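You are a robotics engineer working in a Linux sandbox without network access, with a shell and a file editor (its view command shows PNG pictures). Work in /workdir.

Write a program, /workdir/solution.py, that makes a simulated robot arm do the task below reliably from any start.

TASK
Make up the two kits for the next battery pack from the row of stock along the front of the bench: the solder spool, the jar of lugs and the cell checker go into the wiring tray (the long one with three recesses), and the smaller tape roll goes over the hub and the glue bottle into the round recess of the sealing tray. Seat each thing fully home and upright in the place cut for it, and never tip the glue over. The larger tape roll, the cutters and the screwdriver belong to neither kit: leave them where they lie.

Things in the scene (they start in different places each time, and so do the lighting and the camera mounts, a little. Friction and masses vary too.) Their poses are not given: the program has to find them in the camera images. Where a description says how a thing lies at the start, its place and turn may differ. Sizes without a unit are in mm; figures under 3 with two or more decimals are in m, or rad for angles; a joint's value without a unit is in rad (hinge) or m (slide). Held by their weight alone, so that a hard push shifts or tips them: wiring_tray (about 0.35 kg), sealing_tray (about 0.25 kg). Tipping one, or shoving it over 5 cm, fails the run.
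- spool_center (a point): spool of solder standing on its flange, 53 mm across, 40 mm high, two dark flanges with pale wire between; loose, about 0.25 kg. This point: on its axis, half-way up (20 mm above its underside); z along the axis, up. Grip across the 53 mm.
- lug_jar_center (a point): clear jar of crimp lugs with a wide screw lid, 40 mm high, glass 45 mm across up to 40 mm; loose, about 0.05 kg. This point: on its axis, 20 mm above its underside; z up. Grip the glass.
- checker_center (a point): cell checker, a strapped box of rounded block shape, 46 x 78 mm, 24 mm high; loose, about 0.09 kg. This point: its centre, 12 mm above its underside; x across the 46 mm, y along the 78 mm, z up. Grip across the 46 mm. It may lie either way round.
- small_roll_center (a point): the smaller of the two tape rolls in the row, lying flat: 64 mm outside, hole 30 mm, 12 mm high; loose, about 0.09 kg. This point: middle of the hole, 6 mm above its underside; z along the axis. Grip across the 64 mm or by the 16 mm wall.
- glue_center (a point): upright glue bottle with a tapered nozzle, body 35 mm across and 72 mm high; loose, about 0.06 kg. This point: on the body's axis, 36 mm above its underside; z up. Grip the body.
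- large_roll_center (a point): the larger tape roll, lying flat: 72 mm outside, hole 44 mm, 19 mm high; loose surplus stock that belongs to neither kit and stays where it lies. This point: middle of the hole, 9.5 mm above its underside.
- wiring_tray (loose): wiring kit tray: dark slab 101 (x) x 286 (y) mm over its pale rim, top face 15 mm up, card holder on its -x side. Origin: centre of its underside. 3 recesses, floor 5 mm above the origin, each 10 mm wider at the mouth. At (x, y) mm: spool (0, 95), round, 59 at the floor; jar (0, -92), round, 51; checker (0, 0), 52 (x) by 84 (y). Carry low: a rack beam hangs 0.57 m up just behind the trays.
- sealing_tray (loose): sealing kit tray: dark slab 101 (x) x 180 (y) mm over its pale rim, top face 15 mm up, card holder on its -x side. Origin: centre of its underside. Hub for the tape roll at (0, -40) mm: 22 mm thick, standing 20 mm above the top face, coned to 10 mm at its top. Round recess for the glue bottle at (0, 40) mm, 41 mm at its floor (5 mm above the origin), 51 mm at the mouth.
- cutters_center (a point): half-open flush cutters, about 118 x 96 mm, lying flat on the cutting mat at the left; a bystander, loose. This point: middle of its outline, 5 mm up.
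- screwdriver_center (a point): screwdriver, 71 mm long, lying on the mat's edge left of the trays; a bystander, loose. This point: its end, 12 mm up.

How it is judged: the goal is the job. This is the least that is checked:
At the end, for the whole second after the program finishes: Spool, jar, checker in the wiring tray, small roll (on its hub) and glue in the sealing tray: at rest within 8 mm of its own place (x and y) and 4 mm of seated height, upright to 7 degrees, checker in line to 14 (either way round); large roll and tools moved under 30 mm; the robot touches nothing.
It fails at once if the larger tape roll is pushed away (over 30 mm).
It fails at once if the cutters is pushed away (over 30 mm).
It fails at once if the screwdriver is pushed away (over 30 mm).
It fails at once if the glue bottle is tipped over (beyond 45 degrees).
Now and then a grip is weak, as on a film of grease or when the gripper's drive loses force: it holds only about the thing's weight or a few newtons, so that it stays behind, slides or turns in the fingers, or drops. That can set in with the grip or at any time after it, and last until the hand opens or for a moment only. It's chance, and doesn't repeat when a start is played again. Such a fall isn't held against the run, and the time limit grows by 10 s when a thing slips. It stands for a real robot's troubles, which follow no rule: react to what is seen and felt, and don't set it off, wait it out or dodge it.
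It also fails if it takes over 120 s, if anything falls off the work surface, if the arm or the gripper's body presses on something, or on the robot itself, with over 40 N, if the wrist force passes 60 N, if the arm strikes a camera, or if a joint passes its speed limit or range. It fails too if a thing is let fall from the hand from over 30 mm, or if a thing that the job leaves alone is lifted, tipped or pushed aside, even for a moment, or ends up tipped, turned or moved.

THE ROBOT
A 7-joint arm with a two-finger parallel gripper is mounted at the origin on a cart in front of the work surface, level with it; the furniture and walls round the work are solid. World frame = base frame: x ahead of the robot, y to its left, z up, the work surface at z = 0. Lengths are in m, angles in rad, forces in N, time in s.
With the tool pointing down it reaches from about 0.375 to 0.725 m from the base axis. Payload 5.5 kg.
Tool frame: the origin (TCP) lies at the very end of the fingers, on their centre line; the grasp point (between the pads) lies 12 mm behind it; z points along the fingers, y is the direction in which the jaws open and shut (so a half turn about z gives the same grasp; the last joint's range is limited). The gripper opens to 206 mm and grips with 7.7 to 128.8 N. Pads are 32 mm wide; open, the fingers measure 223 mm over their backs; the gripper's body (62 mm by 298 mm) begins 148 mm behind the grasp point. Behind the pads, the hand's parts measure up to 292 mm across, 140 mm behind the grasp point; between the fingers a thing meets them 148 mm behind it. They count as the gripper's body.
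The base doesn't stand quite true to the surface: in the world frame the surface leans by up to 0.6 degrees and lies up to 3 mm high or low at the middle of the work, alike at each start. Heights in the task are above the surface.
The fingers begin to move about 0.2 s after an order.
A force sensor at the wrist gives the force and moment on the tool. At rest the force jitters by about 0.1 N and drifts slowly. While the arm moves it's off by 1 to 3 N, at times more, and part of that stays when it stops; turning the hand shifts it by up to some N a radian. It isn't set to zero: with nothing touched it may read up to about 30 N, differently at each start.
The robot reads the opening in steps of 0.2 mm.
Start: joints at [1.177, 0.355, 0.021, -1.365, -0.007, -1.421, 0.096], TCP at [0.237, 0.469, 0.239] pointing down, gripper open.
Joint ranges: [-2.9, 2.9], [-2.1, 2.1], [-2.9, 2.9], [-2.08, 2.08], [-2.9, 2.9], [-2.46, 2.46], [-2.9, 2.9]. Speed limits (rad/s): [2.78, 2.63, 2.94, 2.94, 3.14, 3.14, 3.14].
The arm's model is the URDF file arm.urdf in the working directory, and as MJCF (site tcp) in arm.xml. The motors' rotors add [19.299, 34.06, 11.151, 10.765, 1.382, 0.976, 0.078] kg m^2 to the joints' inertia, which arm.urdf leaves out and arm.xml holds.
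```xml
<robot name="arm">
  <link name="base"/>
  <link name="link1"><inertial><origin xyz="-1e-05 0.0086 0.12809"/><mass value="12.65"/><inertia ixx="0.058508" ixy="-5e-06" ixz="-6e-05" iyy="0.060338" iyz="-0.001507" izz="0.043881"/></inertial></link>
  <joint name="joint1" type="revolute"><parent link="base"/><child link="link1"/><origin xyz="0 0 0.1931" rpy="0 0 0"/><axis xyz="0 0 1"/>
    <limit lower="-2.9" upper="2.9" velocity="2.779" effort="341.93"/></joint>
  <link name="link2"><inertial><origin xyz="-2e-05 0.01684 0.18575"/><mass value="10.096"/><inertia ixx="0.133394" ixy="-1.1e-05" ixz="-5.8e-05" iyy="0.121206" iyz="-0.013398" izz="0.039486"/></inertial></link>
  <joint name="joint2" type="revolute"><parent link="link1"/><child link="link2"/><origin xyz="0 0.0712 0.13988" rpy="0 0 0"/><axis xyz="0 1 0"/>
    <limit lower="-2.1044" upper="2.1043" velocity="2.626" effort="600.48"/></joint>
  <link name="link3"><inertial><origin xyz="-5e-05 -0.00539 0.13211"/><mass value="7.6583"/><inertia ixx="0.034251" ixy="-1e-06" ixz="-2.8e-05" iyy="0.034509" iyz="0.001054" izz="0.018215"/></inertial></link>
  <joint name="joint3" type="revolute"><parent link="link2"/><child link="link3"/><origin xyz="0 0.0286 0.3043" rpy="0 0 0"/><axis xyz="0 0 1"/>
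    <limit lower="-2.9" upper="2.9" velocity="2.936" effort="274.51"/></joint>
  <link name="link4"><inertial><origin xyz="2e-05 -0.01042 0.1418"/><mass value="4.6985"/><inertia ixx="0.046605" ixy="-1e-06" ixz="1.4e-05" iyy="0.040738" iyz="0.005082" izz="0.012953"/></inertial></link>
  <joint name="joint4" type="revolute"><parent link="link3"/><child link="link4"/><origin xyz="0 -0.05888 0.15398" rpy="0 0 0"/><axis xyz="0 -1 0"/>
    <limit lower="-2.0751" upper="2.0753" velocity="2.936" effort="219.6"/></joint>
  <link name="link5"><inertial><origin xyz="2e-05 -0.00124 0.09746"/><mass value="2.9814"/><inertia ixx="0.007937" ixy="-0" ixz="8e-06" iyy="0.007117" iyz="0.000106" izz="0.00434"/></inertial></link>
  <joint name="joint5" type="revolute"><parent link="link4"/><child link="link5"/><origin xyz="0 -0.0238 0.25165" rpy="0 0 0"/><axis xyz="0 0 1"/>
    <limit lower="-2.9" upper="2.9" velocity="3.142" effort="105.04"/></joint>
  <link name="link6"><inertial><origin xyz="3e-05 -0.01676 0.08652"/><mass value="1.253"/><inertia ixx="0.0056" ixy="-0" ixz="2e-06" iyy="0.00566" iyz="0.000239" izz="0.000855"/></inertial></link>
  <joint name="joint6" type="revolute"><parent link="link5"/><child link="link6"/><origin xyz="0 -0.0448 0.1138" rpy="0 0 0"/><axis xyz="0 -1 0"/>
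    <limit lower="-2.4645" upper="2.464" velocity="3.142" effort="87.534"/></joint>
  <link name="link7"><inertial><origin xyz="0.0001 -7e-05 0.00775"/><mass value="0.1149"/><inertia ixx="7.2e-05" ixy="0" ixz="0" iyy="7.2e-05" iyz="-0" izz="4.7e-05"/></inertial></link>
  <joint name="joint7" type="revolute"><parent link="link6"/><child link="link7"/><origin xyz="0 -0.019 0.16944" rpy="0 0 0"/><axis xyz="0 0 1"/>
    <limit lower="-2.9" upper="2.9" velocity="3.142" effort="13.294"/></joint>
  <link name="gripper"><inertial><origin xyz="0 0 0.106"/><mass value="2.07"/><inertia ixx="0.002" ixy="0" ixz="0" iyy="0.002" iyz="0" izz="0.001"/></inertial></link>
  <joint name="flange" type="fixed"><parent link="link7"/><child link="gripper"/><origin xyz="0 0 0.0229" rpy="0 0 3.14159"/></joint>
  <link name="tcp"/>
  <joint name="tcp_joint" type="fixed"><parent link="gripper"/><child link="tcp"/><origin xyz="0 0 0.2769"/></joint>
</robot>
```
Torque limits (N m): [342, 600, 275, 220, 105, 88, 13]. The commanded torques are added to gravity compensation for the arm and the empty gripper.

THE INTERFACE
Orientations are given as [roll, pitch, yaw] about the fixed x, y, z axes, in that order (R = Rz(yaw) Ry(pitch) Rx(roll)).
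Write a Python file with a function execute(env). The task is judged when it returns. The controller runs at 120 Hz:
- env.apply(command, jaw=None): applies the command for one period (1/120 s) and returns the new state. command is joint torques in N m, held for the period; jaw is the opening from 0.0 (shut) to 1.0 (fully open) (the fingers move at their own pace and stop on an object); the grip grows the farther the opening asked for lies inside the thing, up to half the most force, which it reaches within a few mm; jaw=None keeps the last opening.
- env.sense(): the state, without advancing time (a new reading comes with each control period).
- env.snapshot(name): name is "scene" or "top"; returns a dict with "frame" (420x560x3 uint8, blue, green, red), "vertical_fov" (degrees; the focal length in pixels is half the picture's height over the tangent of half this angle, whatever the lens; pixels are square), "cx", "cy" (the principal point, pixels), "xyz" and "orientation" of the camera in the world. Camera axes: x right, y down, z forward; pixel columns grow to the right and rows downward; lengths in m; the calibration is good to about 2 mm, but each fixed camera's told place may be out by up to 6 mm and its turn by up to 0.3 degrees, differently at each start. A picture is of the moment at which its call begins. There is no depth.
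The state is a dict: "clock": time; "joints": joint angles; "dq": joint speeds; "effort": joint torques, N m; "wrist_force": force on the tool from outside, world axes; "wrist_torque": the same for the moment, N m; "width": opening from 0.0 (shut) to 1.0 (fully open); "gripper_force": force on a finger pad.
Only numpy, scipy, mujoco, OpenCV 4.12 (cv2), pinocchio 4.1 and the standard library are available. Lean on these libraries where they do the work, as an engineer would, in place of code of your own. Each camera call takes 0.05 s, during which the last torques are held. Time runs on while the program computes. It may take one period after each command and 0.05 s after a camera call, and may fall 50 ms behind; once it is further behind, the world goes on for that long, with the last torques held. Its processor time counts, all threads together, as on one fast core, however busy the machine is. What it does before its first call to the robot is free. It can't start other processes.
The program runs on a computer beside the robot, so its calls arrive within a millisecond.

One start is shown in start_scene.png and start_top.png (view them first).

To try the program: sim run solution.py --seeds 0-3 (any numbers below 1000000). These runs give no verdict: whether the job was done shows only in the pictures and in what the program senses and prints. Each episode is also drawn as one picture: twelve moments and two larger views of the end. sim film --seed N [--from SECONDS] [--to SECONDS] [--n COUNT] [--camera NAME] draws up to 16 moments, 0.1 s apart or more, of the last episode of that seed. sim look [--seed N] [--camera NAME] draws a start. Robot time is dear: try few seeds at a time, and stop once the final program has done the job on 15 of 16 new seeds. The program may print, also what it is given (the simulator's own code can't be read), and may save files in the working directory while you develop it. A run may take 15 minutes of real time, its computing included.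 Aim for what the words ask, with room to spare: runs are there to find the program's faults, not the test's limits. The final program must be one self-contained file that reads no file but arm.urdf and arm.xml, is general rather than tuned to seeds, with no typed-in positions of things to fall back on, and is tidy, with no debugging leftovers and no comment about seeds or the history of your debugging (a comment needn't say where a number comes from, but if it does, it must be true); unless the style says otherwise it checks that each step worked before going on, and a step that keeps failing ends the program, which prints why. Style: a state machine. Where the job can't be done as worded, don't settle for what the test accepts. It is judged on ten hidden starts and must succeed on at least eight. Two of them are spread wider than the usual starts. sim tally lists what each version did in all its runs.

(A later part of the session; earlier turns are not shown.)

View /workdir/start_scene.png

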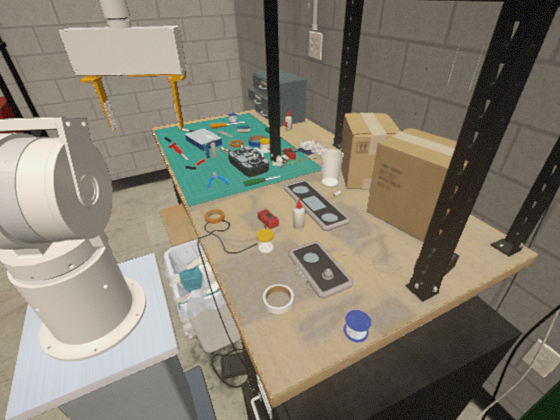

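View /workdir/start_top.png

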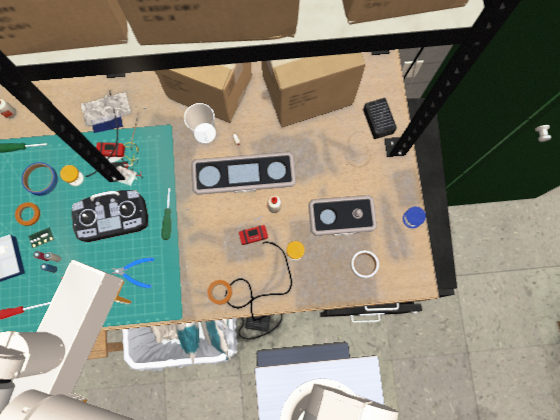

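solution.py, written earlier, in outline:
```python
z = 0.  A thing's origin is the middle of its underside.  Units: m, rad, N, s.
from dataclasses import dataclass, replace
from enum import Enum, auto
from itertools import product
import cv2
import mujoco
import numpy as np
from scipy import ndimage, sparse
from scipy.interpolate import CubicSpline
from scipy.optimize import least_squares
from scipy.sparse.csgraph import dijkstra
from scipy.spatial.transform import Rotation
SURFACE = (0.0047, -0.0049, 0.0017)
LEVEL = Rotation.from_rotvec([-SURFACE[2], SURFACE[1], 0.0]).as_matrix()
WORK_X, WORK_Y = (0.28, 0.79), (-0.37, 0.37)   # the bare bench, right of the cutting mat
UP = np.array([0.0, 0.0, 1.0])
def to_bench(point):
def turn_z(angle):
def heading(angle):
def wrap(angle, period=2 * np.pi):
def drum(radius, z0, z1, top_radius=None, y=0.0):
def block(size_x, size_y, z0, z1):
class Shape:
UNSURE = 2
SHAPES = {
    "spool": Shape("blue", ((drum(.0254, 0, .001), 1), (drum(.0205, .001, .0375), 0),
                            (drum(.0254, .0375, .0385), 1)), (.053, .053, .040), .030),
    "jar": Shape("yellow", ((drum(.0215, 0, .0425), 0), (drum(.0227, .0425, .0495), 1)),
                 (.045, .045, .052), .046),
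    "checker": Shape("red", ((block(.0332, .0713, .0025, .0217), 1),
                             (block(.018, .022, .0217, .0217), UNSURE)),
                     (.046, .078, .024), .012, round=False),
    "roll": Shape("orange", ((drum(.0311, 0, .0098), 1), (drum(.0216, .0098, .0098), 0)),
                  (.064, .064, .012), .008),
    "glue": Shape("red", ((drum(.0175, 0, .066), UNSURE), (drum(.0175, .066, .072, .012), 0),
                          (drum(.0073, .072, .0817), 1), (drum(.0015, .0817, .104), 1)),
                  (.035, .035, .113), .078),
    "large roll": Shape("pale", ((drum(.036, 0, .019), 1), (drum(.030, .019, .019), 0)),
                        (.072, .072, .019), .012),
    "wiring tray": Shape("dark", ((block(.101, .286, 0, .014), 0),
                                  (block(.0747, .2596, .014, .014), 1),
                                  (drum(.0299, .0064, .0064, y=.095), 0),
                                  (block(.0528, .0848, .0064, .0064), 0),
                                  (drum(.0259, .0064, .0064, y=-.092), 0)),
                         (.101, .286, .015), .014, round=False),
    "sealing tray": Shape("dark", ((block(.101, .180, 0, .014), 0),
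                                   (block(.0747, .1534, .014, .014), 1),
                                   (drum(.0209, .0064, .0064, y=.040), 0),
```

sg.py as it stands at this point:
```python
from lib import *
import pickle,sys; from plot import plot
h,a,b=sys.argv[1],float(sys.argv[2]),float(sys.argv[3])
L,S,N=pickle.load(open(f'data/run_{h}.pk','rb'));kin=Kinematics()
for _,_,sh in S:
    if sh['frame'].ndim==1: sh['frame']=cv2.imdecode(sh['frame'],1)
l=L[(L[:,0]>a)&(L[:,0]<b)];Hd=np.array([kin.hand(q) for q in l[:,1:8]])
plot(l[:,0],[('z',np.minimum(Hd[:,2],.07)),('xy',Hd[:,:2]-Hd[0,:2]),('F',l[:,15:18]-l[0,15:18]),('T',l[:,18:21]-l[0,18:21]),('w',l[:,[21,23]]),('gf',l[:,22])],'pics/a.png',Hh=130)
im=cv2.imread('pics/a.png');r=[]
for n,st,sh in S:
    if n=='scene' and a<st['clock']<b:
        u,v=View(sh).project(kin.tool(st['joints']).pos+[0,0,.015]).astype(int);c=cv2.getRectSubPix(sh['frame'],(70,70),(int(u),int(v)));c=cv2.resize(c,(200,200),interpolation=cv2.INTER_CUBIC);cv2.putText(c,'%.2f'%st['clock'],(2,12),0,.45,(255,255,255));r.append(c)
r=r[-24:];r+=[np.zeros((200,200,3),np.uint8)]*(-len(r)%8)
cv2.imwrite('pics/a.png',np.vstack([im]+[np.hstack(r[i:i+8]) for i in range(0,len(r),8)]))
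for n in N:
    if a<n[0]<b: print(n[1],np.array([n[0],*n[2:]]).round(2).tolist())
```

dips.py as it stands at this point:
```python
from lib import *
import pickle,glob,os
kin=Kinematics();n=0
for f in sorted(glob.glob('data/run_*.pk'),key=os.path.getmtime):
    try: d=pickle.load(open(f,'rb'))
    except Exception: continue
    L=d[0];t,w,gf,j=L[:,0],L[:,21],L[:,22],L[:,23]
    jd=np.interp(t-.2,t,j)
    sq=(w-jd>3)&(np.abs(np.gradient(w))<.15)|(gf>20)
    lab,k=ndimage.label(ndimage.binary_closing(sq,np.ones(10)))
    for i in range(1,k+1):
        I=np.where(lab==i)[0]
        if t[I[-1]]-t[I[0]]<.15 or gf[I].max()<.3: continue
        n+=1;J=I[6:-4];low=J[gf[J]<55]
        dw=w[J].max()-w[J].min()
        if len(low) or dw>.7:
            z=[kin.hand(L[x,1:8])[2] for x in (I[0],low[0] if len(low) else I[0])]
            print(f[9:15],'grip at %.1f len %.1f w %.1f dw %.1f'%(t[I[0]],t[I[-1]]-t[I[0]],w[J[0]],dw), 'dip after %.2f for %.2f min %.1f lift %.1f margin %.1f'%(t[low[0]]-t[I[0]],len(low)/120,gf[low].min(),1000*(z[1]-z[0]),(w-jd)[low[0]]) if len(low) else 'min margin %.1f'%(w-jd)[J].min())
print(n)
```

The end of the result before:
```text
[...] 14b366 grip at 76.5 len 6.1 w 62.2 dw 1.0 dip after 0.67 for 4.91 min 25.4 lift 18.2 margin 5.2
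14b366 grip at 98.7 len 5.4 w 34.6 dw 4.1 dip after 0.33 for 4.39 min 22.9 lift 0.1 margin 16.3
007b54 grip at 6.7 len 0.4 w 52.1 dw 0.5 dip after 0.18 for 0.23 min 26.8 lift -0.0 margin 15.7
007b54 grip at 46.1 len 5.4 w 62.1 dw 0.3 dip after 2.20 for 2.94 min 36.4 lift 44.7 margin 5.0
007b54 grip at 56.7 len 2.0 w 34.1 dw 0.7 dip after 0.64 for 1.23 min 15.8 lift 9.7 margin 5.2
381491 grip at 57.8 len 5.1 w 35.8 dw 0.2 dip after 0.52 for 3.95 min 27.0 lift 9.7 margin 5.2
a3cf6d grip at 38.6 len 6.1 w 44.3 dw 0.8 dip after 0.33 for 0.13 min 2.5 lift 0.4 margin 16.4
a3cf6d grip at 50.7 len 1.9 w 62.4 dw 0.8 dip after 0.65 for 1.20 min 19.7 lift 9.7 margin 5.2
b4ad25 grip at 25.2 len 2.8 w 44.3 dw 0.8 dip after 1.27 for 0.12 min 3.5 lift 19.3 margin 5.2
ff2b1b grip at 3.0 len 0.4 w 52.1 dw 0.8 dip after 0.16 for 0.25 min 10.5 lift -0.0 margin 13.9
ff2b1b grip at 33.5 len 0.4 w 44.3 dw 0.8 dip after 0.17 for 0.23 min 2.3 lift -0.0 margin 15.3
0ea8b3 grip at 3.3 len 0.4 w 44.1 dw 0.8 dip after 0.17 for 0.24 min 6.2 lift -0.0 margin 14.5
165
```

```bash
cd /workdir && cat dev.py > retry.py && cat >> retry.py <<'E'

_carry=Job.carry;_n=[0]
def _c(self):
    _n[0]+=1
    self.arm.line(self.kin.hand(self.plan.carry[0]), 0.05, stop=lambda: not self.still_between_pads())
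    self.arm.hold(0.06);sh=self.shift_in_hand()
    print('   check',self.arm.clock,sh,self.arm.opening,self.arm.state['gripper_force'],self.still_between_pads(),np.round(_E.notes[-1][2:],2))
    if _n[0]>3: raise Fault('test over')
    return State.SET_DOWN
Job.carry=_c
_choose=Job.choose
def _ch(self):
    if _n[0]>=3: raise Fault('test over')
    return _choose(self)
Job.choose=_ch
E
sim run retry.py --seeds 200
```

```text
seed 200: ran (34.18 s, 0.93 s of it while the program computed)
  peaks (forces smoothed over 0.04 s; joint_speed as a share of its limit): {'wrist_N': 11.51, 'joint_speed': 0.65}
  printed:
         corr [[-0.5, 1.7, 0.5, 1.8, -0.6, -0.2], [0.5, -1.7, -2.9, -0.4, 2.1, -0.2]]
       0.1 s  centring the spool to check the cameras
         corr [[-0.5, 2.0, 0.8, 1.9, -0.5, 0.1], [0.3, -1.1, -2.9, -0.6, 1.8, -0.2]]
         trays [([643.1, 176.1], -4.4), ([655.7, -93.7], -2.7)]
       9.7 s  fetching the checker
         plan [ 0.5   -0.256  0.014 -0.423  0.122] [ 0.644  0.176  0.019 -0.076  0.122] 2.87 0.078
         grip 73.5 64.4
       check 13.575 [0. 0. 0.] 0.07349270428015564 64.39903020858765 True [0.   0.   1.   0.05 1.  ]
         trays [([643.1, 176.2], -4.4), ([655.7, -93.7], -2.7)]
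      17.4 s  fetching the checker
         plan [ 0.499 -0.257  0.014 -0.421  0.122] [ 0.644  0.176  0.019 -0.077  0.122] 2.87 0.078
         grip 73.5 64.4
       check 21.2167 [0. 0. 0.] 0.07349270428015564 64.40095782279968 True [0.   0.   1.   0.06 1.  ]
         trays [([643.1, 176.1], -4.4), ([655.7, -93.7], -2.7)]
      25.1 s  fetching the checker
         plan [ 0.499 -0.259  0.014 -0.422  0.122] [ 0.644  0.176  0.019 -0.077  0.122] 2.87 0.078
         grip 73.5 64.4
       check 28.8667 [0. 0. 0.] 0.07349270428015564 64.40033555030823 True [0.   0.   1.   0.05 1.  ]
         trays [([643.1, 176.1], -4.4), ([655.7, -93.7], -2.7)]
      32.7 s  stopped: test over
    LOG ff2b1b
seed 200 drawn, picture: /workdir/pics/film_59_200.png
1 run
```

```bash
cd /workdir && md5sum solution.py && sim run solution.py --seeds 204-209 > f2.txt 2>&1; cat f2.txt
```

```text
a1c6b3fc618f12d63e3eb55727c85d3a  solution.py
seed 204: ran (67.28 s, 1.4 s of it while the program computed)
  peaks (forces smoothed over 0.04 s; joint_speed as a share of its limit): {'wrist_N': 9.7, 'joint_speed': 0.65}
  printed:
       0.1 s  centring the spool to check the cameras
      10.0 s  fetching the checker
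      19.9 s  fetching the spool
      31.5 s  fetching the jar
      43.7 s  fetching the roll
      55.8 s  fetching the glue
      65.9 s  both kits are complete
seed 205: ran (78.43 s, 1.41 s of it while the program computed)
  peaks (forces smoothed over 0.04 s; joint_speed as a share of its limit): {'wrist_N': 17.11, 'joint_speed': 0.65}
  printed:
       0.1 s  centring the spool to check the cameras
      10.5 s  fetching the checker
      19.3 s  the checker did not feel fully home
      22.0 s  fetching the spool
      33.7 s  fetching the jar
      38.9 s  the jar has slipped
      42.2 s  fetching the jar
      51.9 s  fetching the roll
      64.9 s  fetching the glue
      77.0 s  both kits are complete
seed 206: ran (75.7 s, 1.45 s of it while the program computed)
  peaks (forces smoothed over 0.04 s; joint_speed as a share of its limit): {'wrist_N': 10.24, 'joint_speed': 0.65}
  printed:
       0.1 s  centring the spool to check the cameras
       9.7 s  fetching the checker
      21.0 s  fetching the spool
      24.3 s  the spool has slipped
      27.8 s  fetching the spool
      36.7 s  fetching the jar
      46.2 s  fetching the roll
      50.1 s  the roll has slipped
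      53.1 s  fetching the roll
      64.4 s  fetching the glue
      74.3 s  both kits are complete
seed 207: ran (81.89 s, 1.52 s of it while the program computed)
  peaks (forces smoothed over 0.04 s; joint_speed as a share of its limit): {'wrist_N': 9.55, 'joint_speed': 0.65}
  printed:
       0.1 s  centring the jar to check the cameras
       9.7 s  fetching the spool
      13.3 s  no firm grip on the spool
      16.4 s  fetching the spool
      29.1 s  fetching the jar
      39.1 s  fetching the roll
      50.7 s  fetching the glue
      60.3 s  fetching the checker
      69.3 s  fetching the checker
      80.5 s  both kits are complete
seed 208: ran (78.36 s, 1.72 s of it while the program computed)
  peaks (forces smoothed over 0.04 s; joint_speed as a share of its limit): {'wrist_N': 9.26, 'joint_speed': 0.65}
  printed:
       0.1 s  centring the spool to check the cameras
      10.1 s  fetching the checker
      14.2 s  the checker has slipped
      18.4 s  fetching the checker
      31.2 s  fetching the spool
      40.2 s  the spool did not feel fully home
      42.5 s  fetching the jar
      52.6 s  fetching the roll
      65.4 s  fetching the glue
      76.9 s  both kits are complete
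seed 209: ran (80.54 s, 1.4 s of it while the program computed)
  peaks (forces smoothed over 0.04 s; joint_speed as a share of its limit): {'wrist_N': 9.09, 'joint_speed': 0.65}
  printed:
       0.1 s  centring the spool to check the cameras
       9.9 s  fetching the checker
      19.9 s  fetching the spool
      29.6 s  fetching the jar
      32.6 s  no firm grip on the jar
      35.1 s  fetching the jar
      49.1 s  fetching the roll
      52.2 s  no firm grip on the roll
      54.9 s  fetching the roll
      65.2 s  fetching the glue
      79.1 s  both kits are complete
seed 204 drawn, picture: /workdir/pics/film_65_204.png
seed 205 drawn, picture: /workdir/pics/film_65_205.png
seed 206 drawn, picture: /workdir/pics/film_65_206.png
seed 207 drawn, picture: /workdir/pics/film_65_207.png
seed 208 drawn, picture: /workdir/pics/film_65_208.png
seed 209 drawn, picture: /workdir/pics/film_65_209.png
6 run
```

```bash
cd /workdir && sim run solution.py --seeds 210-215 > f3.txt 2>&1; cat f3.txt
```

```text
seed 210: ran (75.51 s, 1.42 s of it while the program computed)
  peaks (forces smoothed over 0.04 s; joint_speed as a share of its limit): {'wrist_N': 15.46, 'joint_speed': 0.65}
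  printed:
       0.1 s  centring the jar to check the cameras
      10.2 s  fetching the checker
      20.6 s  fetching the spool
      31.5 s  fetching the jar
      42.9 s  fetching the roll
      52.8 s  fetching the glue
      56.7 s  the glue has slipped
      60.8 s  fetching the glue
      74.1 s  both kits are complete
seed 211: ran (96.1 s, 1.54 s of it while the program computed)
  peaks (forces smoothed over 0.04 s; joint_speed as a share of its limit): {'wrist_N': 9.92, 'joint_speed': 0.65}
  printed:
       0.1 s  centring the spool to check the cameras
      10.0 s  fetching the checker
      15.5 s  the checker has slipped
      22.8 s  fetching the checker
      27.4 s  the checker has slipped
      32.2 s  fetching the checker
      43.4 s  fetching the spool
      52.7 s  fetching the jar
      56.4 s  the jar has slipped
      60.2 s  fetching the jar
      69.8 s  fetching the roll
      82.7 s  fetching the glue
      94.7 s  both kits are complete
seed 212: ran (88.72 s, 1.82 s of it while the program computed)
  peaks (forces smoothed over 0.04 s; joint_speed as a share of its limit): {'wrist_N': 20.71, 'joint_speed': 0.65}
  printed:
       0.1 s  centring the spool to check the cameras
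      10.2 s  fetching the checker
      13.9 s  the checker has slipped
      16.9 s  fetching the checker
      28.6 s  fetching the spool
      40.8 s  fetching the jar
      44.4 s  no firm grip on the jar
      47.5 s  fetching the jar
      61.4 s  fetching the roll
      71.2 s  fetching the glue
      74.2 s  no firm grip on the glue
      76.7 s  fetching the glue
      87.3 s  both kits are complete
seed 213: ran (78.78 s, 1.29 s of it while the program computed)
  peaks (forces smoothed over 0.04 s; joint_speed as a share of its limit): {'wrist_N': 11.65, 'joint_speed': 0.65}
  printed:
       0.1 s  centring the spool to check the cameras
       9.8 s  fetching the checker
      13.5 s  the checker has slipped
      16.9 s  fetching the checker
      28.4 s  fetching the spool
      31.1 s  no firm grip on the spool
      33.5 s  fetching the spool
      43.5 s  fetching the jar
      55.8 s  fetching the roll
      65.8 s  fetching the glue
      77.4 s  both kits are complete
seed 214: ran (64.73 s, 1.27 s of it while the program computed)
  peaks (forces smoothed over 0.04 s; joint_speed as a share of its limit): {'wrist_N': 9.46, 'joint_speed': 0.65}
  printed:
       0.1 s  centring the spool to check the cameras
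       9.8 s  fetching the checker
      20.2 s  fetching the spool
      29.0 s  fetching the jar
      38.7 s  fetching the roll
      51.7 s  fetching the glue
      63.3 s  both kits are complete
seed 215: ran (82.63 s, 1.49 s of it while the program computed)
  peaks (forces smoothed over 0.04 s; joint_speed as a share of its limit): {'wrist_N': 8.87, 'joint_speed': 0.65}
  printed:
       0.1 s  centring the jar to check the cameras
       9.9 s  fetching the checker
      14.0 s  the checker has slipped
      18.9 s  fetching the checker
      23.0 s  the checker has slipped
      28.0 s  fetching the checker
      39.3 s  fetching the spool
      48.7 s  fetching the jar
      58.6 s  fetching the roll
      71.0 s  fetching the glue
      81.2 s  both kits are complete
seed 210 drawn, picture: /workdir/pics/film_71_210.png
seed 211 drawn, picture: /workdir/pics/film_71_211.png
seed 212 drawn, picture: /workdir/pics/film_71_212.png
seed 213 drawn, picture: /workdir/pics/film_71_213.png
seed 214 drawn, picture: /workdir/pics/film_71_214.png
seed 215 drawn, picture: /workdir/pics/film_71_215.png
6 run
```

```bash
cd /workdir && cat solution.py logwrap.py > probe.py && cat >> probe.py <<'E'

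_sh=Job.shift_in_hand;_say=Job.say;_choose=Job.choose;_last=[]
def _s(self):
    r=_sh(self);_last.append(np.round(1000*r,1).tolist());return r
def _y(self,t):
    _say(self,t)
    if 'slipped' in t: print('    cause: shifts',_last[-3:],'w',self.arm.opening,self.gripped_width,'gf',[round(x[0]['gripper_force'],1) for x in _E.log[-30::3]],self.arm.state['gripper_force'])
def _ch(self):
    if 'checker' not in self.pending or self.arm.clock>30: raise Fault('test over')
    return _choose(self)
Job.shift_in_hand=_s;Job.say=_y;Job.choose=_ch
E
sim run probe.py --seeds 211-213;  sim run probe.py --seeds 215
```

```text
seed 211: ran (24.24 s, 0.7 s of it while the program computed)
  peaks (forces smoothed over 0.04 s; joint_speed as a share of its limit): {'wrist_N': 8.94, 'joint_speed': 0.65}
  printed:
       0.1 s  centring the spool to check the cameras
       9.9 s  fetching the checker
      22.8 s  stopped: test over
    LOG 25ebfa
seed 212: ran (23.27 s, 0.77 s of it while the program computed)
  peaks (forces smoothed over 0.04 s; joint_speed as a share of its limit): {'wrist_N': 8.69, 'joint_speed': 0.65}
  printed:
       0.1 s  centring the spool to check the cameras
      10.2 s  fetching the checker
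      21.8 s  stopped: test over
    LOG 3e8a40
seed 213: ran (22.97 s, 0.72 s of it while the program computed)
  peaks (forces smoothed over 0.04 s; joint_speed as a share of its limit): {'wrist_N': 10.22, 'joint_speed': 0.65}
  printed:
       0.1 s  centring the spool to check the cameras
       9.8 s  fetching the checker
      21.5 s  stopped: test over
    LOG d079c3
seed 211 drawn, picture: /workdir/pics/film_74_211.png
seed 212 drawn, picture: /workdir/pics/film_74_212.png
seed 213 drawn, picture: /workdir/pics/film_74_213.png
3 run
seed 215: ran (22.72 s, 0.7 s of it while the program computed)
  peaks (forces smoothed over 0.04 s; joint_speed as a share of its limit): {'wrist_N': 8.87, 'joint_speed': 0.65}
  printed:
       0.1 s  centring the jar to check the cameras
       9.9 s  fetching the checker
      21.2 s  stopped: test over
    LOG 62e4ff
seed 215 drawn, picture: /workdir/pics/film_75_215.png
1 run
```

```bash
cd /workdir && sed -n 95,181p p2_arm.py; sed -n 222,245p p2_arm.py; python3 - <<'E'
import pickle,numpy as np
for h in '25ebfa 3e8a40 d079c3 62e4ff'.split():
    L,S,N=pickle.load(open(f'data/run_{h}.pk','rb'));m=(L[:,0]>11)&(L[:,22]>1);I=np.where(m)[0][8:-5]
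    print(h,L[I[0],0],L[I[-1],0],'w',L[I,21].min(),L[I,21].max(),'gf',L[I,22].min(),L[I,22].max())
import glob
for f in glob.glob('data/run_*.pk'):
    try:d=pickle.load(open(f,'rb'))
    except Exception: continue
    if len(d)>2:
        a=np.array([n[2:] for n in d[2] if n[1]=='checker' and len(n)==7],float)
        if len(a): print(f[9:15],len(a),'max shift %.1f'%np.hypot(a[:,0],a[:,1]).max(),'min fit %.2f'%a[:,4].min(),'vis %.2f-%.2f'%(a[:,3].min(),a[:,3].max()))
E
```

```text
    @property
    def hand(self):
        return self.kin.hand(self.q)

    def tick(self, q, v=np.zeros(7), a=np.zeros(7)):
        model, w = self.kin.model, BANDWIDTH
        error = q - self.state["joints"]
        self.integral = np.clip(self.integral + error * DT, -4e-4, 4e-4)
        self.dyn.qpos[:], self.dyn.qvel[:] = self.state["joints"], v
        self.dyn.qacc[:] = (a + w ** 2 * error + 1.6 * w * (v - self.state["dq"])
                            + w ** 3 / 6 * self.integral)
        mujoco.mj_kinematics(model, self.dyn)
        mujoco.mj_comPos(model, self.dyn)
        mujoco.mj_comVel(model, self.dyn)
        torque = np.zeros(7)
        mujoco.mj_rne(model, self.dyn, 1, torque)
        torque += (model.dof_armature * self.dyn.qacc
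                   + DRY_FRICTION * np.tanh(v / 0.003) + WET_FRICTION * v)
        self.q, self.ticked = q, self.clock
        self.send(torque)

    def send(self, torque):
        self.state = self.env.apply(torque, self.jaw / FULL_OPENING)
        self.force += 0.3 * (self.state["wrist_force"] - self.force)

    def hold(self, seconds):
        for _ in range(round(seconds / DT)):
            self.tick(self.q)

    def rest(self):
        """Leave the arm to gravity compensation and friction, so that there is time to think."""
        self.integral[:] = 0
        self.send(np.zeros(7))

    def follow(self, path, speed, accel=4.0, stop=None):
        """Run through the joint path; returns False if `stop` cut it short."""
        tips = np.array([self.kin.tool(q).pos for q in path])
        spans = np.maximum(np.linalg.norm(np.diff(tips, axis=0), axis=1) / speed,
                           (np.abs(np.diff(path, axis=0)) / (0.65 * SPEED_LIMIT)).max(1))
        knots = np.append(0, np.cumsum(spans + 1e-6))
        curve, length = CubicSpline(knots, path, bc_type="natural"), knots[-1]
        rate = np.abs(curve(knots, 1)).max()
        run_up = max(1.5 * rate / accel, 0.15)
        top = min(1.0, np.sqrt(length / run_up),
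                  np.sqrt(accel / (np.abs(curve(knots, 2)).max() + 1e-9)))
        run_up *= top
        total = length / top + run_up
        times = np.linspace(0, total, 400)
        pace = top * np.sin(np.pi / 2 * np.clip(np.minimum(times, total - times) / run_up,
                                                0, 1)) ** 2
        progress = CubicSpline(times, pace).antiderivative()
        self.state = self.env.sense()
        start = self.clock
        while (t := self.clock - start) < total:
            s, ds, dds = (progress(t, k) for k in range(3))
            v = curve(s, 1) * ds
            self.tick(curve(s), v, curve(s, 1) * dds + curve(s, 2) * ds ** 2)
            if stop and stop():
                self.brake(v)
                return False
        self.tick(path[-1])
        return True

    def brake(self, v):
        ticks = int(np.abs(v).max() / 7.0 / DT) + 1
        self.q = self.q + v * (self.clock - self.ticked - DT)
        for k in range(ticks):
            now = v * (1 - (k + 1) / ticks)
            self.tick(self.q + now * DT, now, -v / (ticks * DT))

    def line(self, hand, speed, stop=None):
        path = self.kin.trace(np.linspace(self.hand, hand, 12), self.q)
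        if path is None:
            raise Fault(f"the arm cannot reach {np.round(hand[:3], 3)}")
        return self.follow(path, speed, stop=stop)

    def bumped(self, limit):
        """A stop condition: the wrist force has changed by more than `limit`."""
        zero = self.force.copy()
        return lambda: np.linalg.norm(self.force - zero) > limit

    def creep(self, hand):
        q = self.kin.solve(hand, self.q)
        if q is None:
            raise Fault(f"the arm cannot reach {np.round(hand[:3], 3)}")
        self.tick(q, (q - self.q) / DT)

        return self.opening

    def snapshot(self, camera):
        shot = self.env.snapshot(camera)
        self.state = self.env.sense()
        return shot


25ebfa 13.275 20.475 w 73.49271 73.65602 gf 64.38859 64.39911
3e8a40 13.4667 19.2833 w 73.329384 73.329384 gf 64.377884 64.392006
d079c3 12.7833 18.6333 w 35.603134 35.603134 gf 64.3933 64.407524
62e4ff 13.1083 18.875 w 73.49271 73.98266 gf 13.268317 64.66917
ff2b1b 3 max shift 0.0 min fit 1.00 vis 0.05-0.06
381491 23 max shift 2.1 min fit 0.89 vis 0.32-0.83
4ccc5d 18 max shift 17.4 min fit 0.81 vis 0.45-0.88
b2ed8b 21 max shift 2.6 min fit 0.85 vis 0.02-0.68
df10ac 23 max shift 4.1 min fit 0.88 vis 0.33-0.89
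c40e29 22 max shift 1.5 min fit 0.86 vis 0.01-0.59
bab884 15 max shift 1.8 min fit 0.91 vis 0.39-0.48
a3cf6d 25 max shift 2.5 min fit 0.89 vis 0.37-0.81
9e8280 18 max shift 1.5 min fit 0.89 vis 0.36-0.48
eaf2e1 40 max shift 2.4 min fit 0.87 vis 0.29-0.60
c618e6 18 max shift 2.0 min fit 0.90 vis 0.27-0.91
b4ad25 19 max shift 4.5 min fit 0.86 vis 0.24-0.41
0ea8b3 22 max shift 1.0 min fit 0.87 vis 0.01-0.53
9af8ba 8 max shift 1.7 min fit 0.91 vis 0.42-0.55
88d4af 24 max shift 4.4 min fit 0.85 vis 0.36-0.87
14b366 10 max shift 4.0 min fit 0.88 vis 0.36-0.52
79c299 25 max shift 3.2 min fit 0.90 vis 0.01-0.91
f5000c 17 max shift 3.0 min fit 0.88 vis 0.36-0.49
007b54 26 max shift 2.1 min fit 0.88 vis 0.02-0.89
412a32 22 max shift 2.0 min fit 0.89 vis 0.37-0.42
```

```bash
cd /workdir && cat > inhand.py <<'E'
from solution import *
import pickle,types
for h,cn in (('25ebfa','spool'),('3e8a40','spool'),('d079c3','spool'),('62e4ff','jar')):
    L,S,N=pickle.load(open(f'data/run_{h}.pk','rb'))
    for _,_,sh in S: sh['frame']=cv2.imdecode(sh['frame'],1)
    class E:
        i=0
        def sense(s): return S[0][1]
        def apply(s,*a): return S[0][1]
        def snapshot(s,n): s.i+=1; return S[s.i-1][2]
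    e=E();j=Job(e);j.survey()
    k=np.where((L[:,22]>1)&(L[:,0]<9.5))[0][-30];j.centred=(cn,j.kin.tool(L[k,1:8].astype(float)).pos);j.survey()
    j.plan=plan=j.planner.next_transfer(j.pending,j.world,j.arm.q,j.scene_pos)
    tool,goal=j.kin.tool(plan.place.q),plan.goal
    j.held=Pose((goal.pos-tool.pos)@tool.rot,tool.rot.T@goal.rot)
    out=[]
    for i in range(4,len(S)-2):
        e.i=i;j.arm.state=S[i][1];out.append((round(S[i][1]['clock'],1),round(1000*float(np.linalg.norm(j.shift_in_hand())),1)))
    print(h,plan.name,out)
    m=(L[:,0]>13.3)&(L[:,22]>1)&(L[:,22]<55);print('  dips',L[m,0][[0,-1]] if m.any() else None)
E
python3 inhand.py
```

```text
25ebfa checker [(14.8, 2.0), (15.1, 1.7), (15.2, 1.4), (15.4, 1.4), (15.6, 1.6), (15.8, 1.7), (16.0, 1.3), (16.1, 1.2), (16.3, 0.8), (16.5, 0.6), (16.7, 0.7), (16.9, 1.2), (17.1, 2.2), (17.2, 2.2), (17.4, 2.7), (17.6, 2.1), (17.8, 1.5), (18.0, 2.7), (18.2, 2.8), (18.4, 2.0), (18.5, 2.5), (18.8, 2.6)]
  dips [20.5167 20.5167]
3e8a40 checker [(14.0, 2.6), (14.2, 2.4), (14.4, 3.1), (14.6, 3.2), (14.8, 3.3), (15.0, 2.7), (15.1, 3.1), (15.3, 2.5), (15.5, 2.1), (15.7, inf), (15.9, inf), (16.1, 0.0), (16.2, 0.0), (16.4, 1.8), (16.6, 0.9), (16.8, 3.1), (17.0, 2.9), (17.2, 3.3), (17.3, 3.2), (17.5, 2.3)]
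  dips [13.4   19.325]
d079c3 checker [(13.5, 2.9), (13.7, 2.8), (13.9, 3.1), (14.0, 2.8), (14.2, 2.9), (14.4, 2.6), (14.6, 1.9), (14.8, 1.6), (15.0, 1.7), (15.1, 1.4), (15.3, 1.8), (15.5, 2.3), (15.7, 3.3), (15.9, 3.5), (16.1, 3.6), (16.2, 3.8), (16.4, 2.9), (16.7, 2.9)]
  dips [18.675 18.675]
62e4ff checker [(14.0, 3.8), (14.2, 3.9), (14.3, 2.9), (14.5, 3.1), (14.7, 2.9), (14.9, 2.8), (15.1, 2.4), (15.3, 3.0), (15.4, 3.0), (15.6, 2.9), (15.8, 3.4), (16.0, 3.5), (16.2, 3.7), (16.4, 1.9), (16.5, 2.1), (16.7, 3.2), (16.9, 3.5), (17.1, 2.3)]
  dips [13.3917 18.9167]
```

```bash
cd /workdir && for s in $(seq 200 215); do sim look --seed $s --camera top; done | tail -3; ls pics | grep -i look | tail -3; python3 -c "
import cv2,glob
print(cv2.imread(sorted(glob.glob('pics/look*215*'))[-1]).shape, cv2.imread('pics/film_71_215.png').shape)"
```

```text
picture: /workdir/pics/look_17.png
picture: /workdir/pics/look_18.png
picture: /workdir/pics/look_19.png
look_7.png
look_8.png
look_9.png
Traceback (most recent call last):
  File "<string>", line 3, in <module>
    print(cv2.imread(sorted(glob.glob('pics/look*215*'))[-1]).shape, cv2.imread('pics/film_71_215.png').shape)
                     ~~~~~~~~~~~~~~~~~~~~~~~~~~~~~~~~~~~^^^^
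IndexError: list index out of range
```

```bash
cd /workdir && python3 - <<'E'
import cv2,numpy as np
A=[];B=[]
for i,s in enumerate(range(200,216)):
    f=cv2.imread(f'pics/film_{56 if s<204 else 65 if s<210 else 71}_{s}.png');l=cv2.imread(f'pics/look_{4+i}.png')
    if i==0: print(f.shape,l.shape)
    top,sc=f[675:,:600],f[675:,600:]
    l=cv2.resize(l,(600,450),interpolation=cv2.INTER_AREA)
    d=cv2.absdiff(cv2.GaussianBlur(top,(0,0),1),cv2.GaussianBlur(l,(0,0),1)).max(2)
    o=(top*.55).astype(np.uint8);o[d>30]=(255,0,255)
    o=o[70:340,60:500].copy();cv2.putText(o,str(s),(3,15),0,.55,(255,255,255),2);A.append(o)
    c=cv2.resize(sc[160:340,250:470],(440,360),interpolation=cv2.INTER_CUBIC);cv2.putText(c,str(s),(3,15),0,.55,(255,255,255),2);B.append(c)
for n,X in (('diff',A),('ends',B)): cv2.imwrite(f'pics/{n}.png',np.vstack([np.hstack(X[i:i+4]) for i in range(0,16,4)]))
E
```

View /workdir/pics/diff.png

View /workdir/pics/ends.png

```text
(1125, 1200, 3) (420, 560, 3)
```

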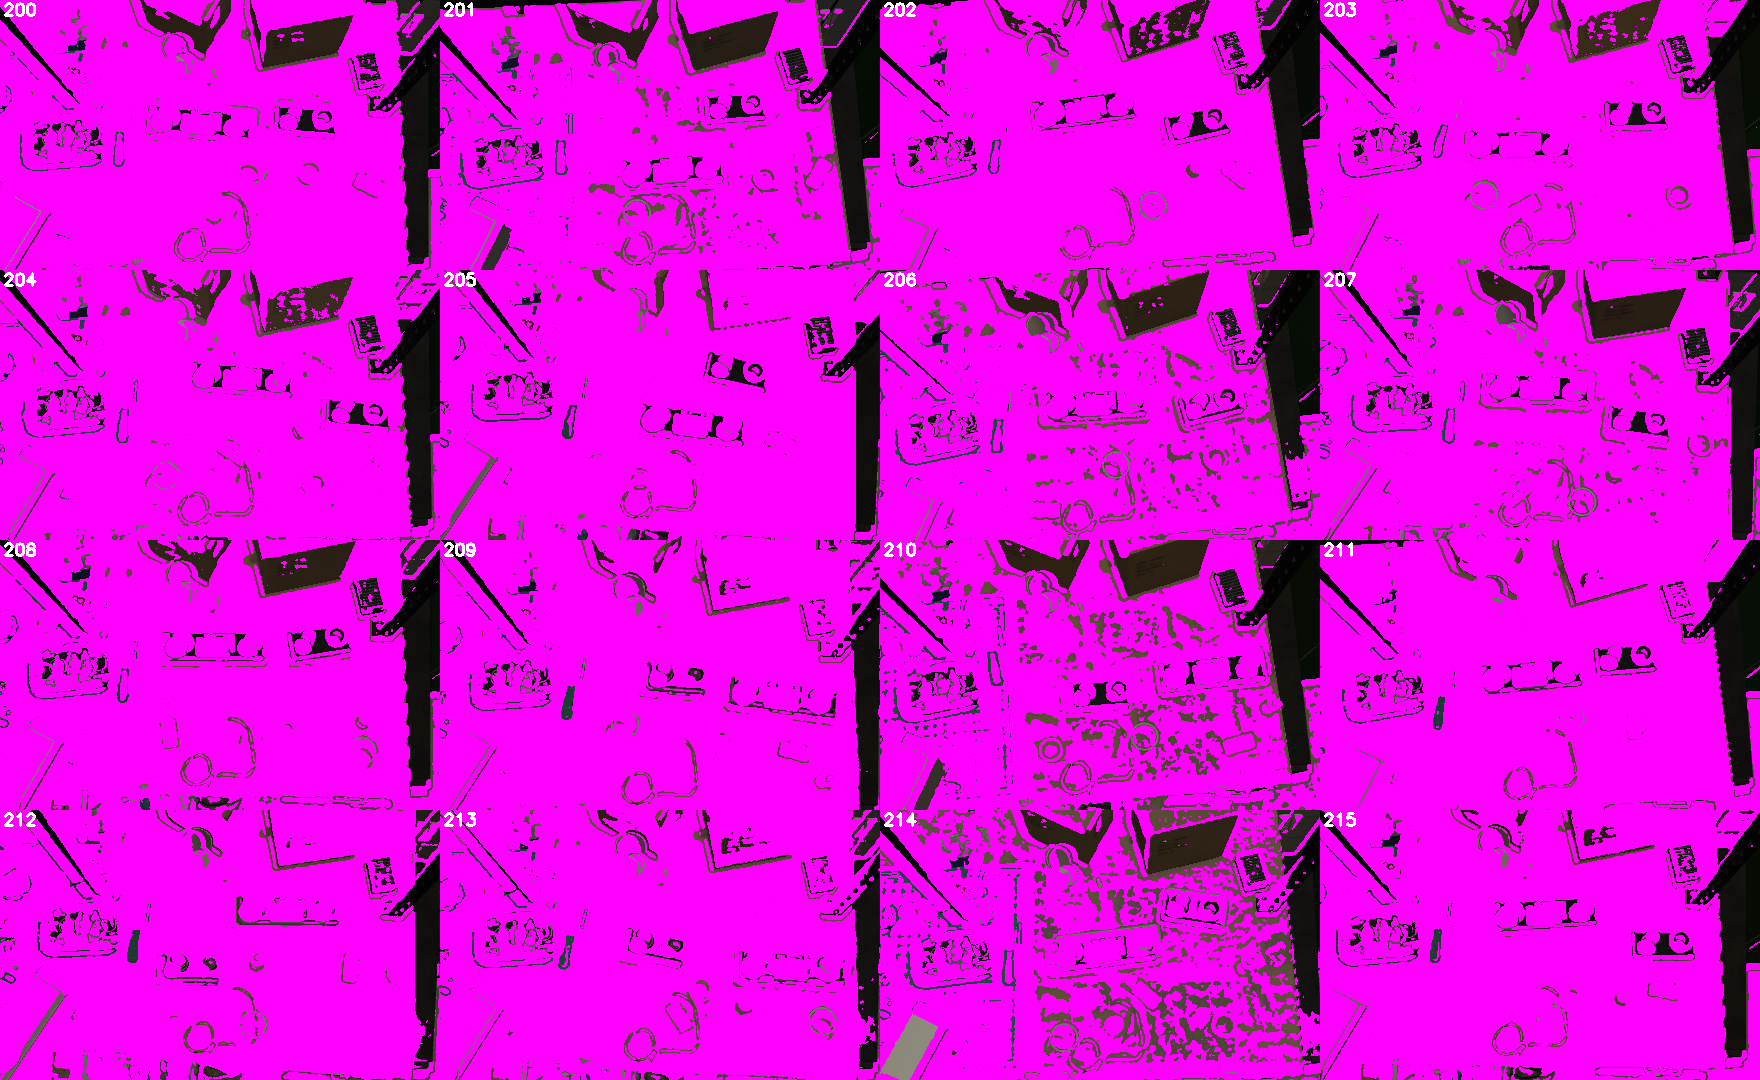

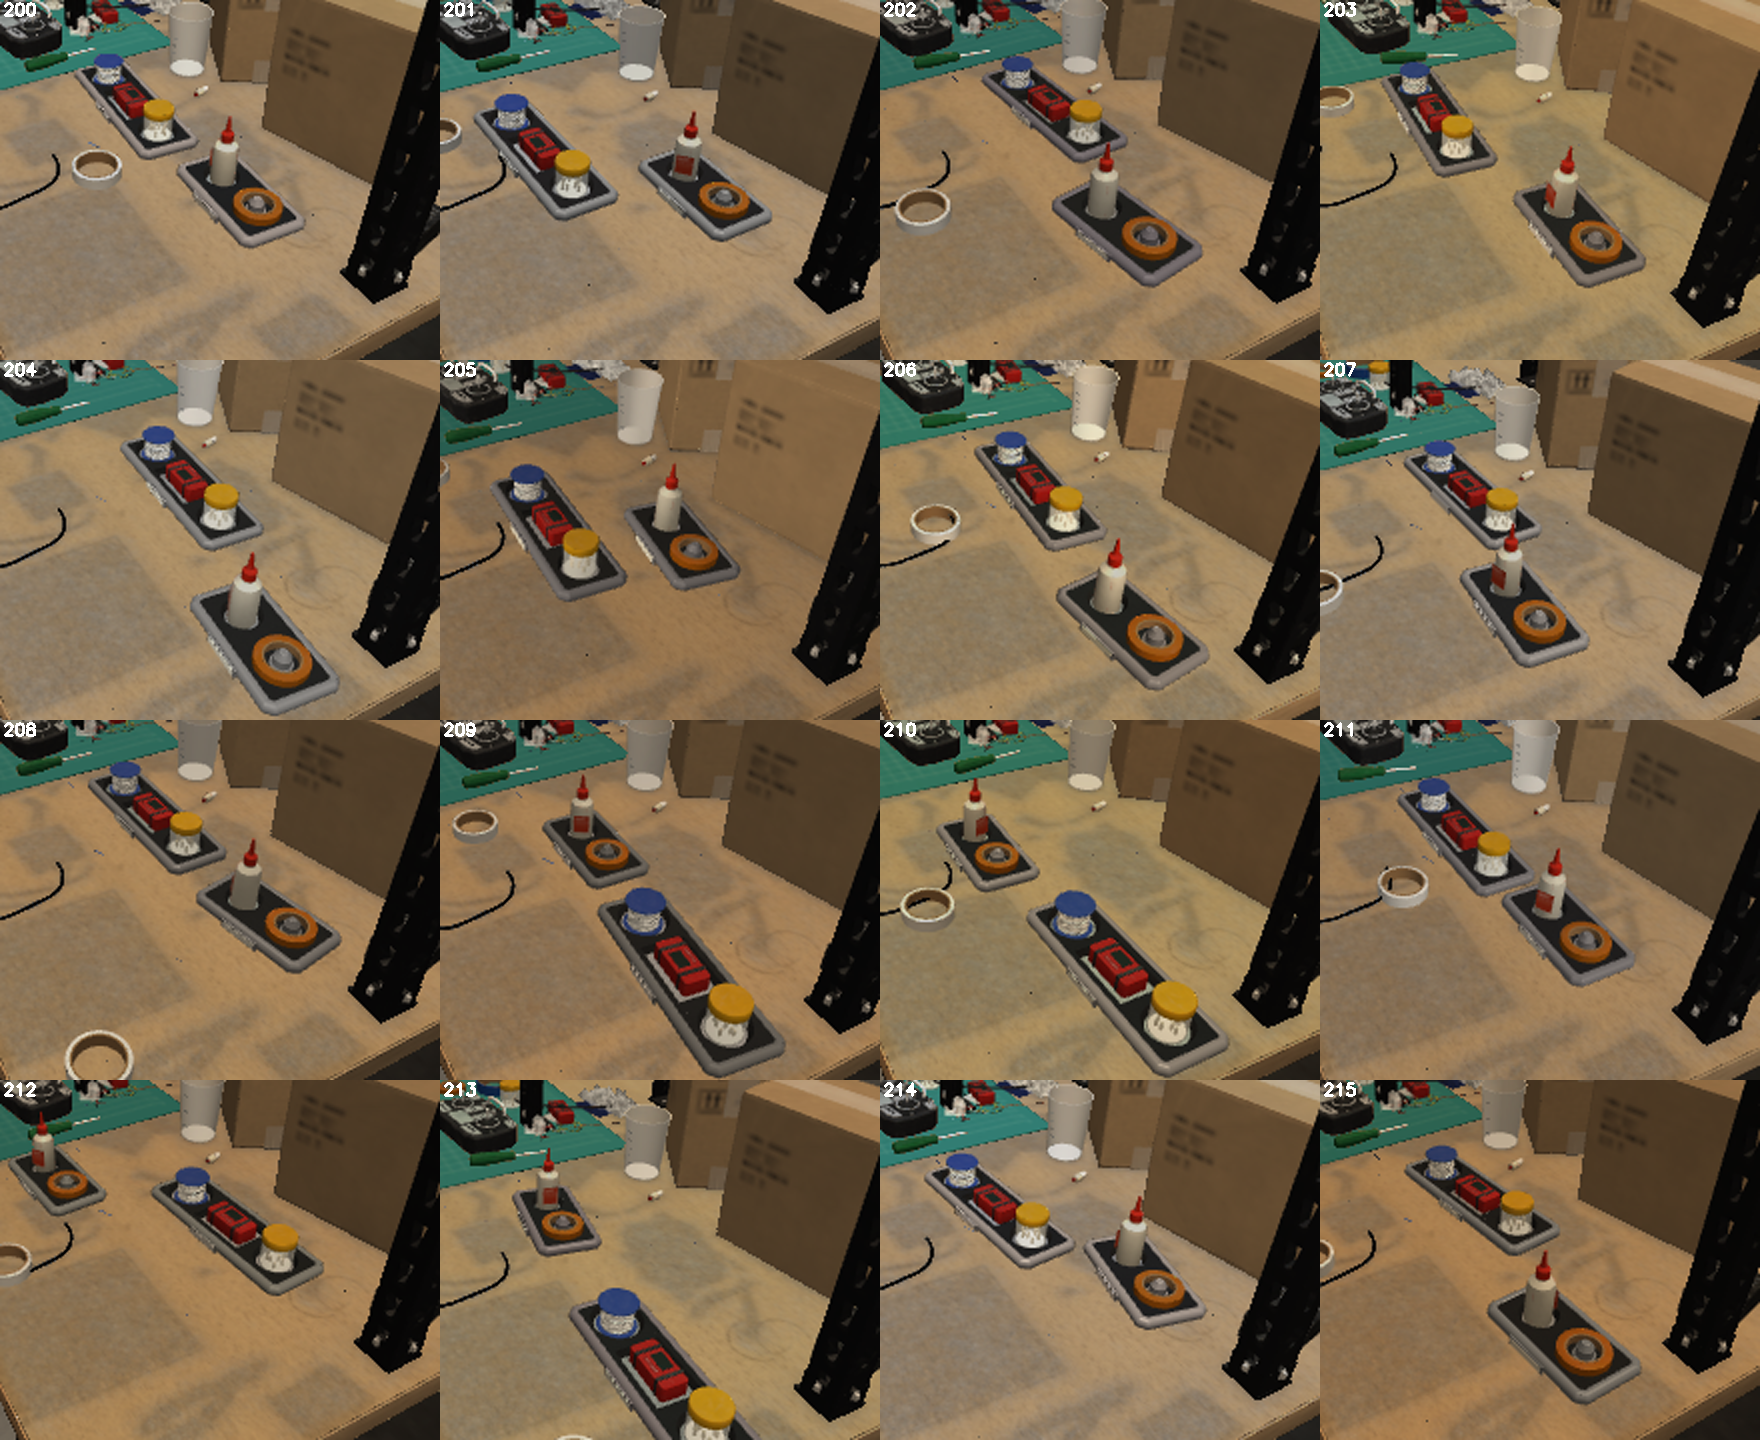

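```bash
cd /workdir && python3 - <<'E'
import cv2,numpy as np
A=[]
for i,s in enumerate(range(200,216)):
    f=cv2.imread(f'pics/film_{56 if s<204 else 65 if s<210 else 71}_{s}.png');l=cv2.imread(f'pics/look_{4+i}.png')
    top=f[675:,:600];l=cv2.resize(l,(600,450))
    a,b=[cv2.GaussianBlur(x,(0,0),1).astype(float) for x in (top,l)]
    d=np.max([np.abs(np.polyval(np.polyfit(b[...,c].ravel(),a[...,c].ravel(),3),b[...,c])-a[...,c]) for c in range(3)],0)
    o=top.copy();o[d>25]=(255,0,255)
    o=o[70:340,60:500].copy();cv2.putText(o,str(s),(3,15),0,.55,(255,255,255),2);A.append(o)
cv2.imwrite('pics/diff.png',np.vstack([np.hstack(A[i:i+4]) for i in range(0,16,4)]))
E
sim tally | tail -25; md5sum solution.py; grep -nE "DBG|seed|_E\b|open\(" solution.py; sed -n 1,40p solution.py
```

View /workdir/pics/diff.png

```text
versions 1-5: 29 runs
version 6, dev.py: 2 runs, on seeds 1-2; peak wrist force 11 N, highest fall 0 mm, largest shift of a thing to be left alone 0 mm
version 7, inj.py: 1 runs, on seeds 3; peak wrist force 61 N, highest fall 4 mm, largest shift of a thing to be left alone 0 mm
version 8, inj.py: 1 runs, on seeds 3; peak wrist force 20 N, highest fall 15 mm, largest shift of a thing to be left alone 0 mm
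version 9, dev.py: 6 runs, on seeds 4-9; peak wrist force 40 N, highest fall 2 mm, largest shift of a thing to be left alone 0 mm
version 10, inj.py: 2 runs, on seeds 2,11; peak wrist force 16 N, highest fall 9 mm, largest shift of a thing to be left alone 0 mm
version 11, stg.py: 1 runs, on seeds 12; peak wrist force 24 N, highest fall 0 mm, largest shift of a thing to be left alone 0 mm
version 12, dev.py: 8 runs, on seeds 100-107; peak wrist force 21 N, highest fall 0 mm, largest shift of a thing to be left alone 0 mm
version 13, dev.py: 2 runs, on seeds 100-101; peak wrist force 20 N, highest fall 0 mm, largest shift of a thing to be left alone 0 mm
version 14, solution.py as it stands: 16 runs, on seeds 200-215; peak wrist force 25 N, highest fall 4 mm, largest shift of a thing to be left alone 0 mm
version 15, dev.py: 2 runs, on seeds 200,202; peak wrist force 9 N, highest fall 0 mm, largest shift of a thing to be left alone 0 mm
version 16, retry.py: 1 runs, on seeds 200; peak wrist force 12 N, highest fall 0 mm, largest shift of a thing to be left alone 0 mm
version 17, probe.py: 4 runs, on seeds 211-213,215; peak wrist force 10 N, highest fall 0 mm, largest shift of a thing to be left alone 0 mm
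a1c6b3fc618f12d63e3eb55727c85d3a  solution.py
870:        seed = np.array([bearing, 0.6, q_now[2], -1.4, 0.0, -1.1, bearing - hand[3]])
871:        if abs(seed[6]) > 2.8:
873:        path = self.kin.trace([raised(hand), raised(hand, (hand[2] + HOVER) / 2), hand], seed)
"""Make up the wiring kit and the sealing kit from the stock on the bench.

A state machine (class Job) finds things by fitting drawings of them to both cameras' pictures,
carries them low under watch, seats them by feel and looks again after every step.  Near the
rack the hand leans, so that the wrist stays in front of the beam.

All geometry is in the bench frame: the robot's frame, levelled so that the work surface is
z = 0.  A thing's origin is the middle of its underside.  Units: m, rad, N, s.
"""
from dataclasses import dataclass, replace
from enum import Enum, auto
from itertools import product

import cv2
import mujoco
import numpy as np
from scipy import ndimage, sparse
from scipy.interpolate import CubicSpline
from scipy.optimize import least_squares
from scipy.sparse.csgraph import dijkstra
from scipy.spatial.transform import Rotation

cv2.setNumThreads(1)

# ---------------------------------------------------------------------------- the cell

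# The surface in the robot's frame, z = a + b x + c y, measured by touching it.
SURFACE = (0.0047, -0.0049, 0.0017)
LEVEL = Rotation.from_rotvec([-SURFACE[2], SURFACE[1], 0.0]).as_matrix()
WORK_X, WORK_Y = (0.28, 0.79), (-0.37, 0.37)   # the bare bench, right of the cutting mat
UP = np.array([0.0, 0.0, 1.0])


def to_bench(point):
    return LEVEL @ (np.asarray(point) - SURFACE[0] * UP)


def turn_z(angle):
    c, s = np.cos(angle), np.sin(angle)
    return np.array([[c, -s, 0.0], [s, c, 0.0], [0.0, 0.0, 1.0]])
```

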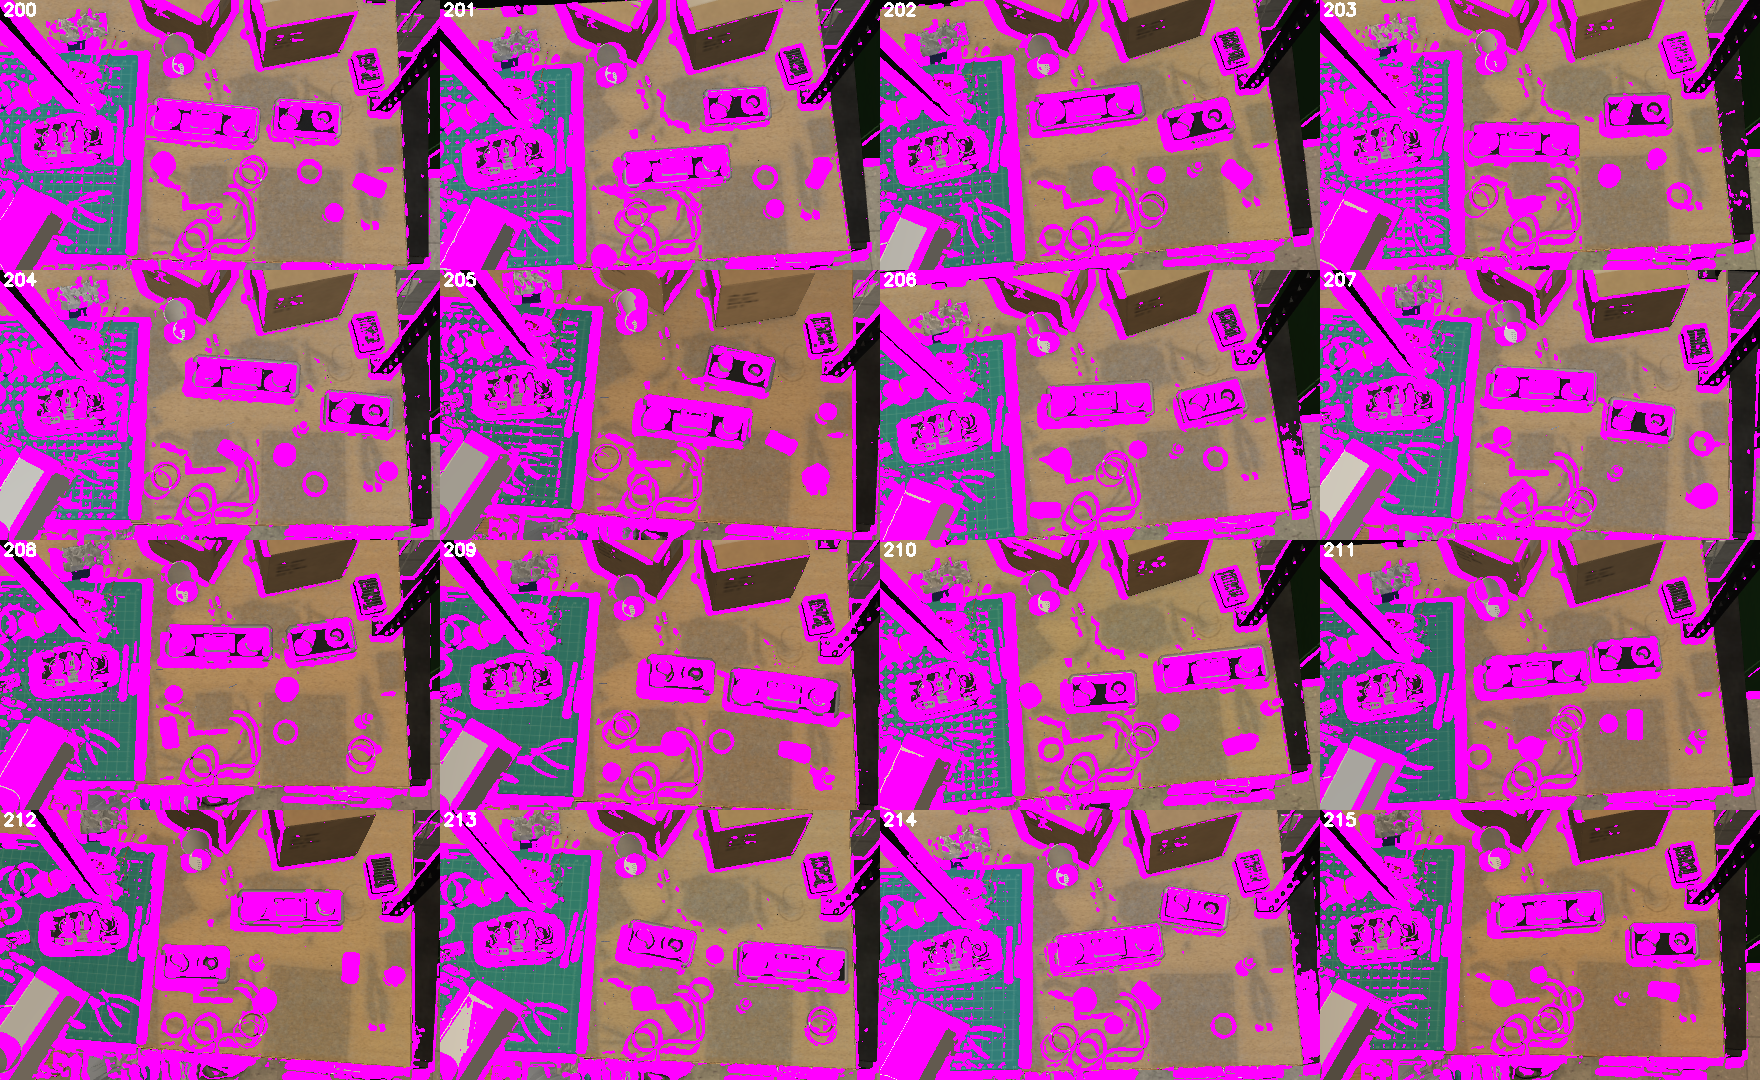

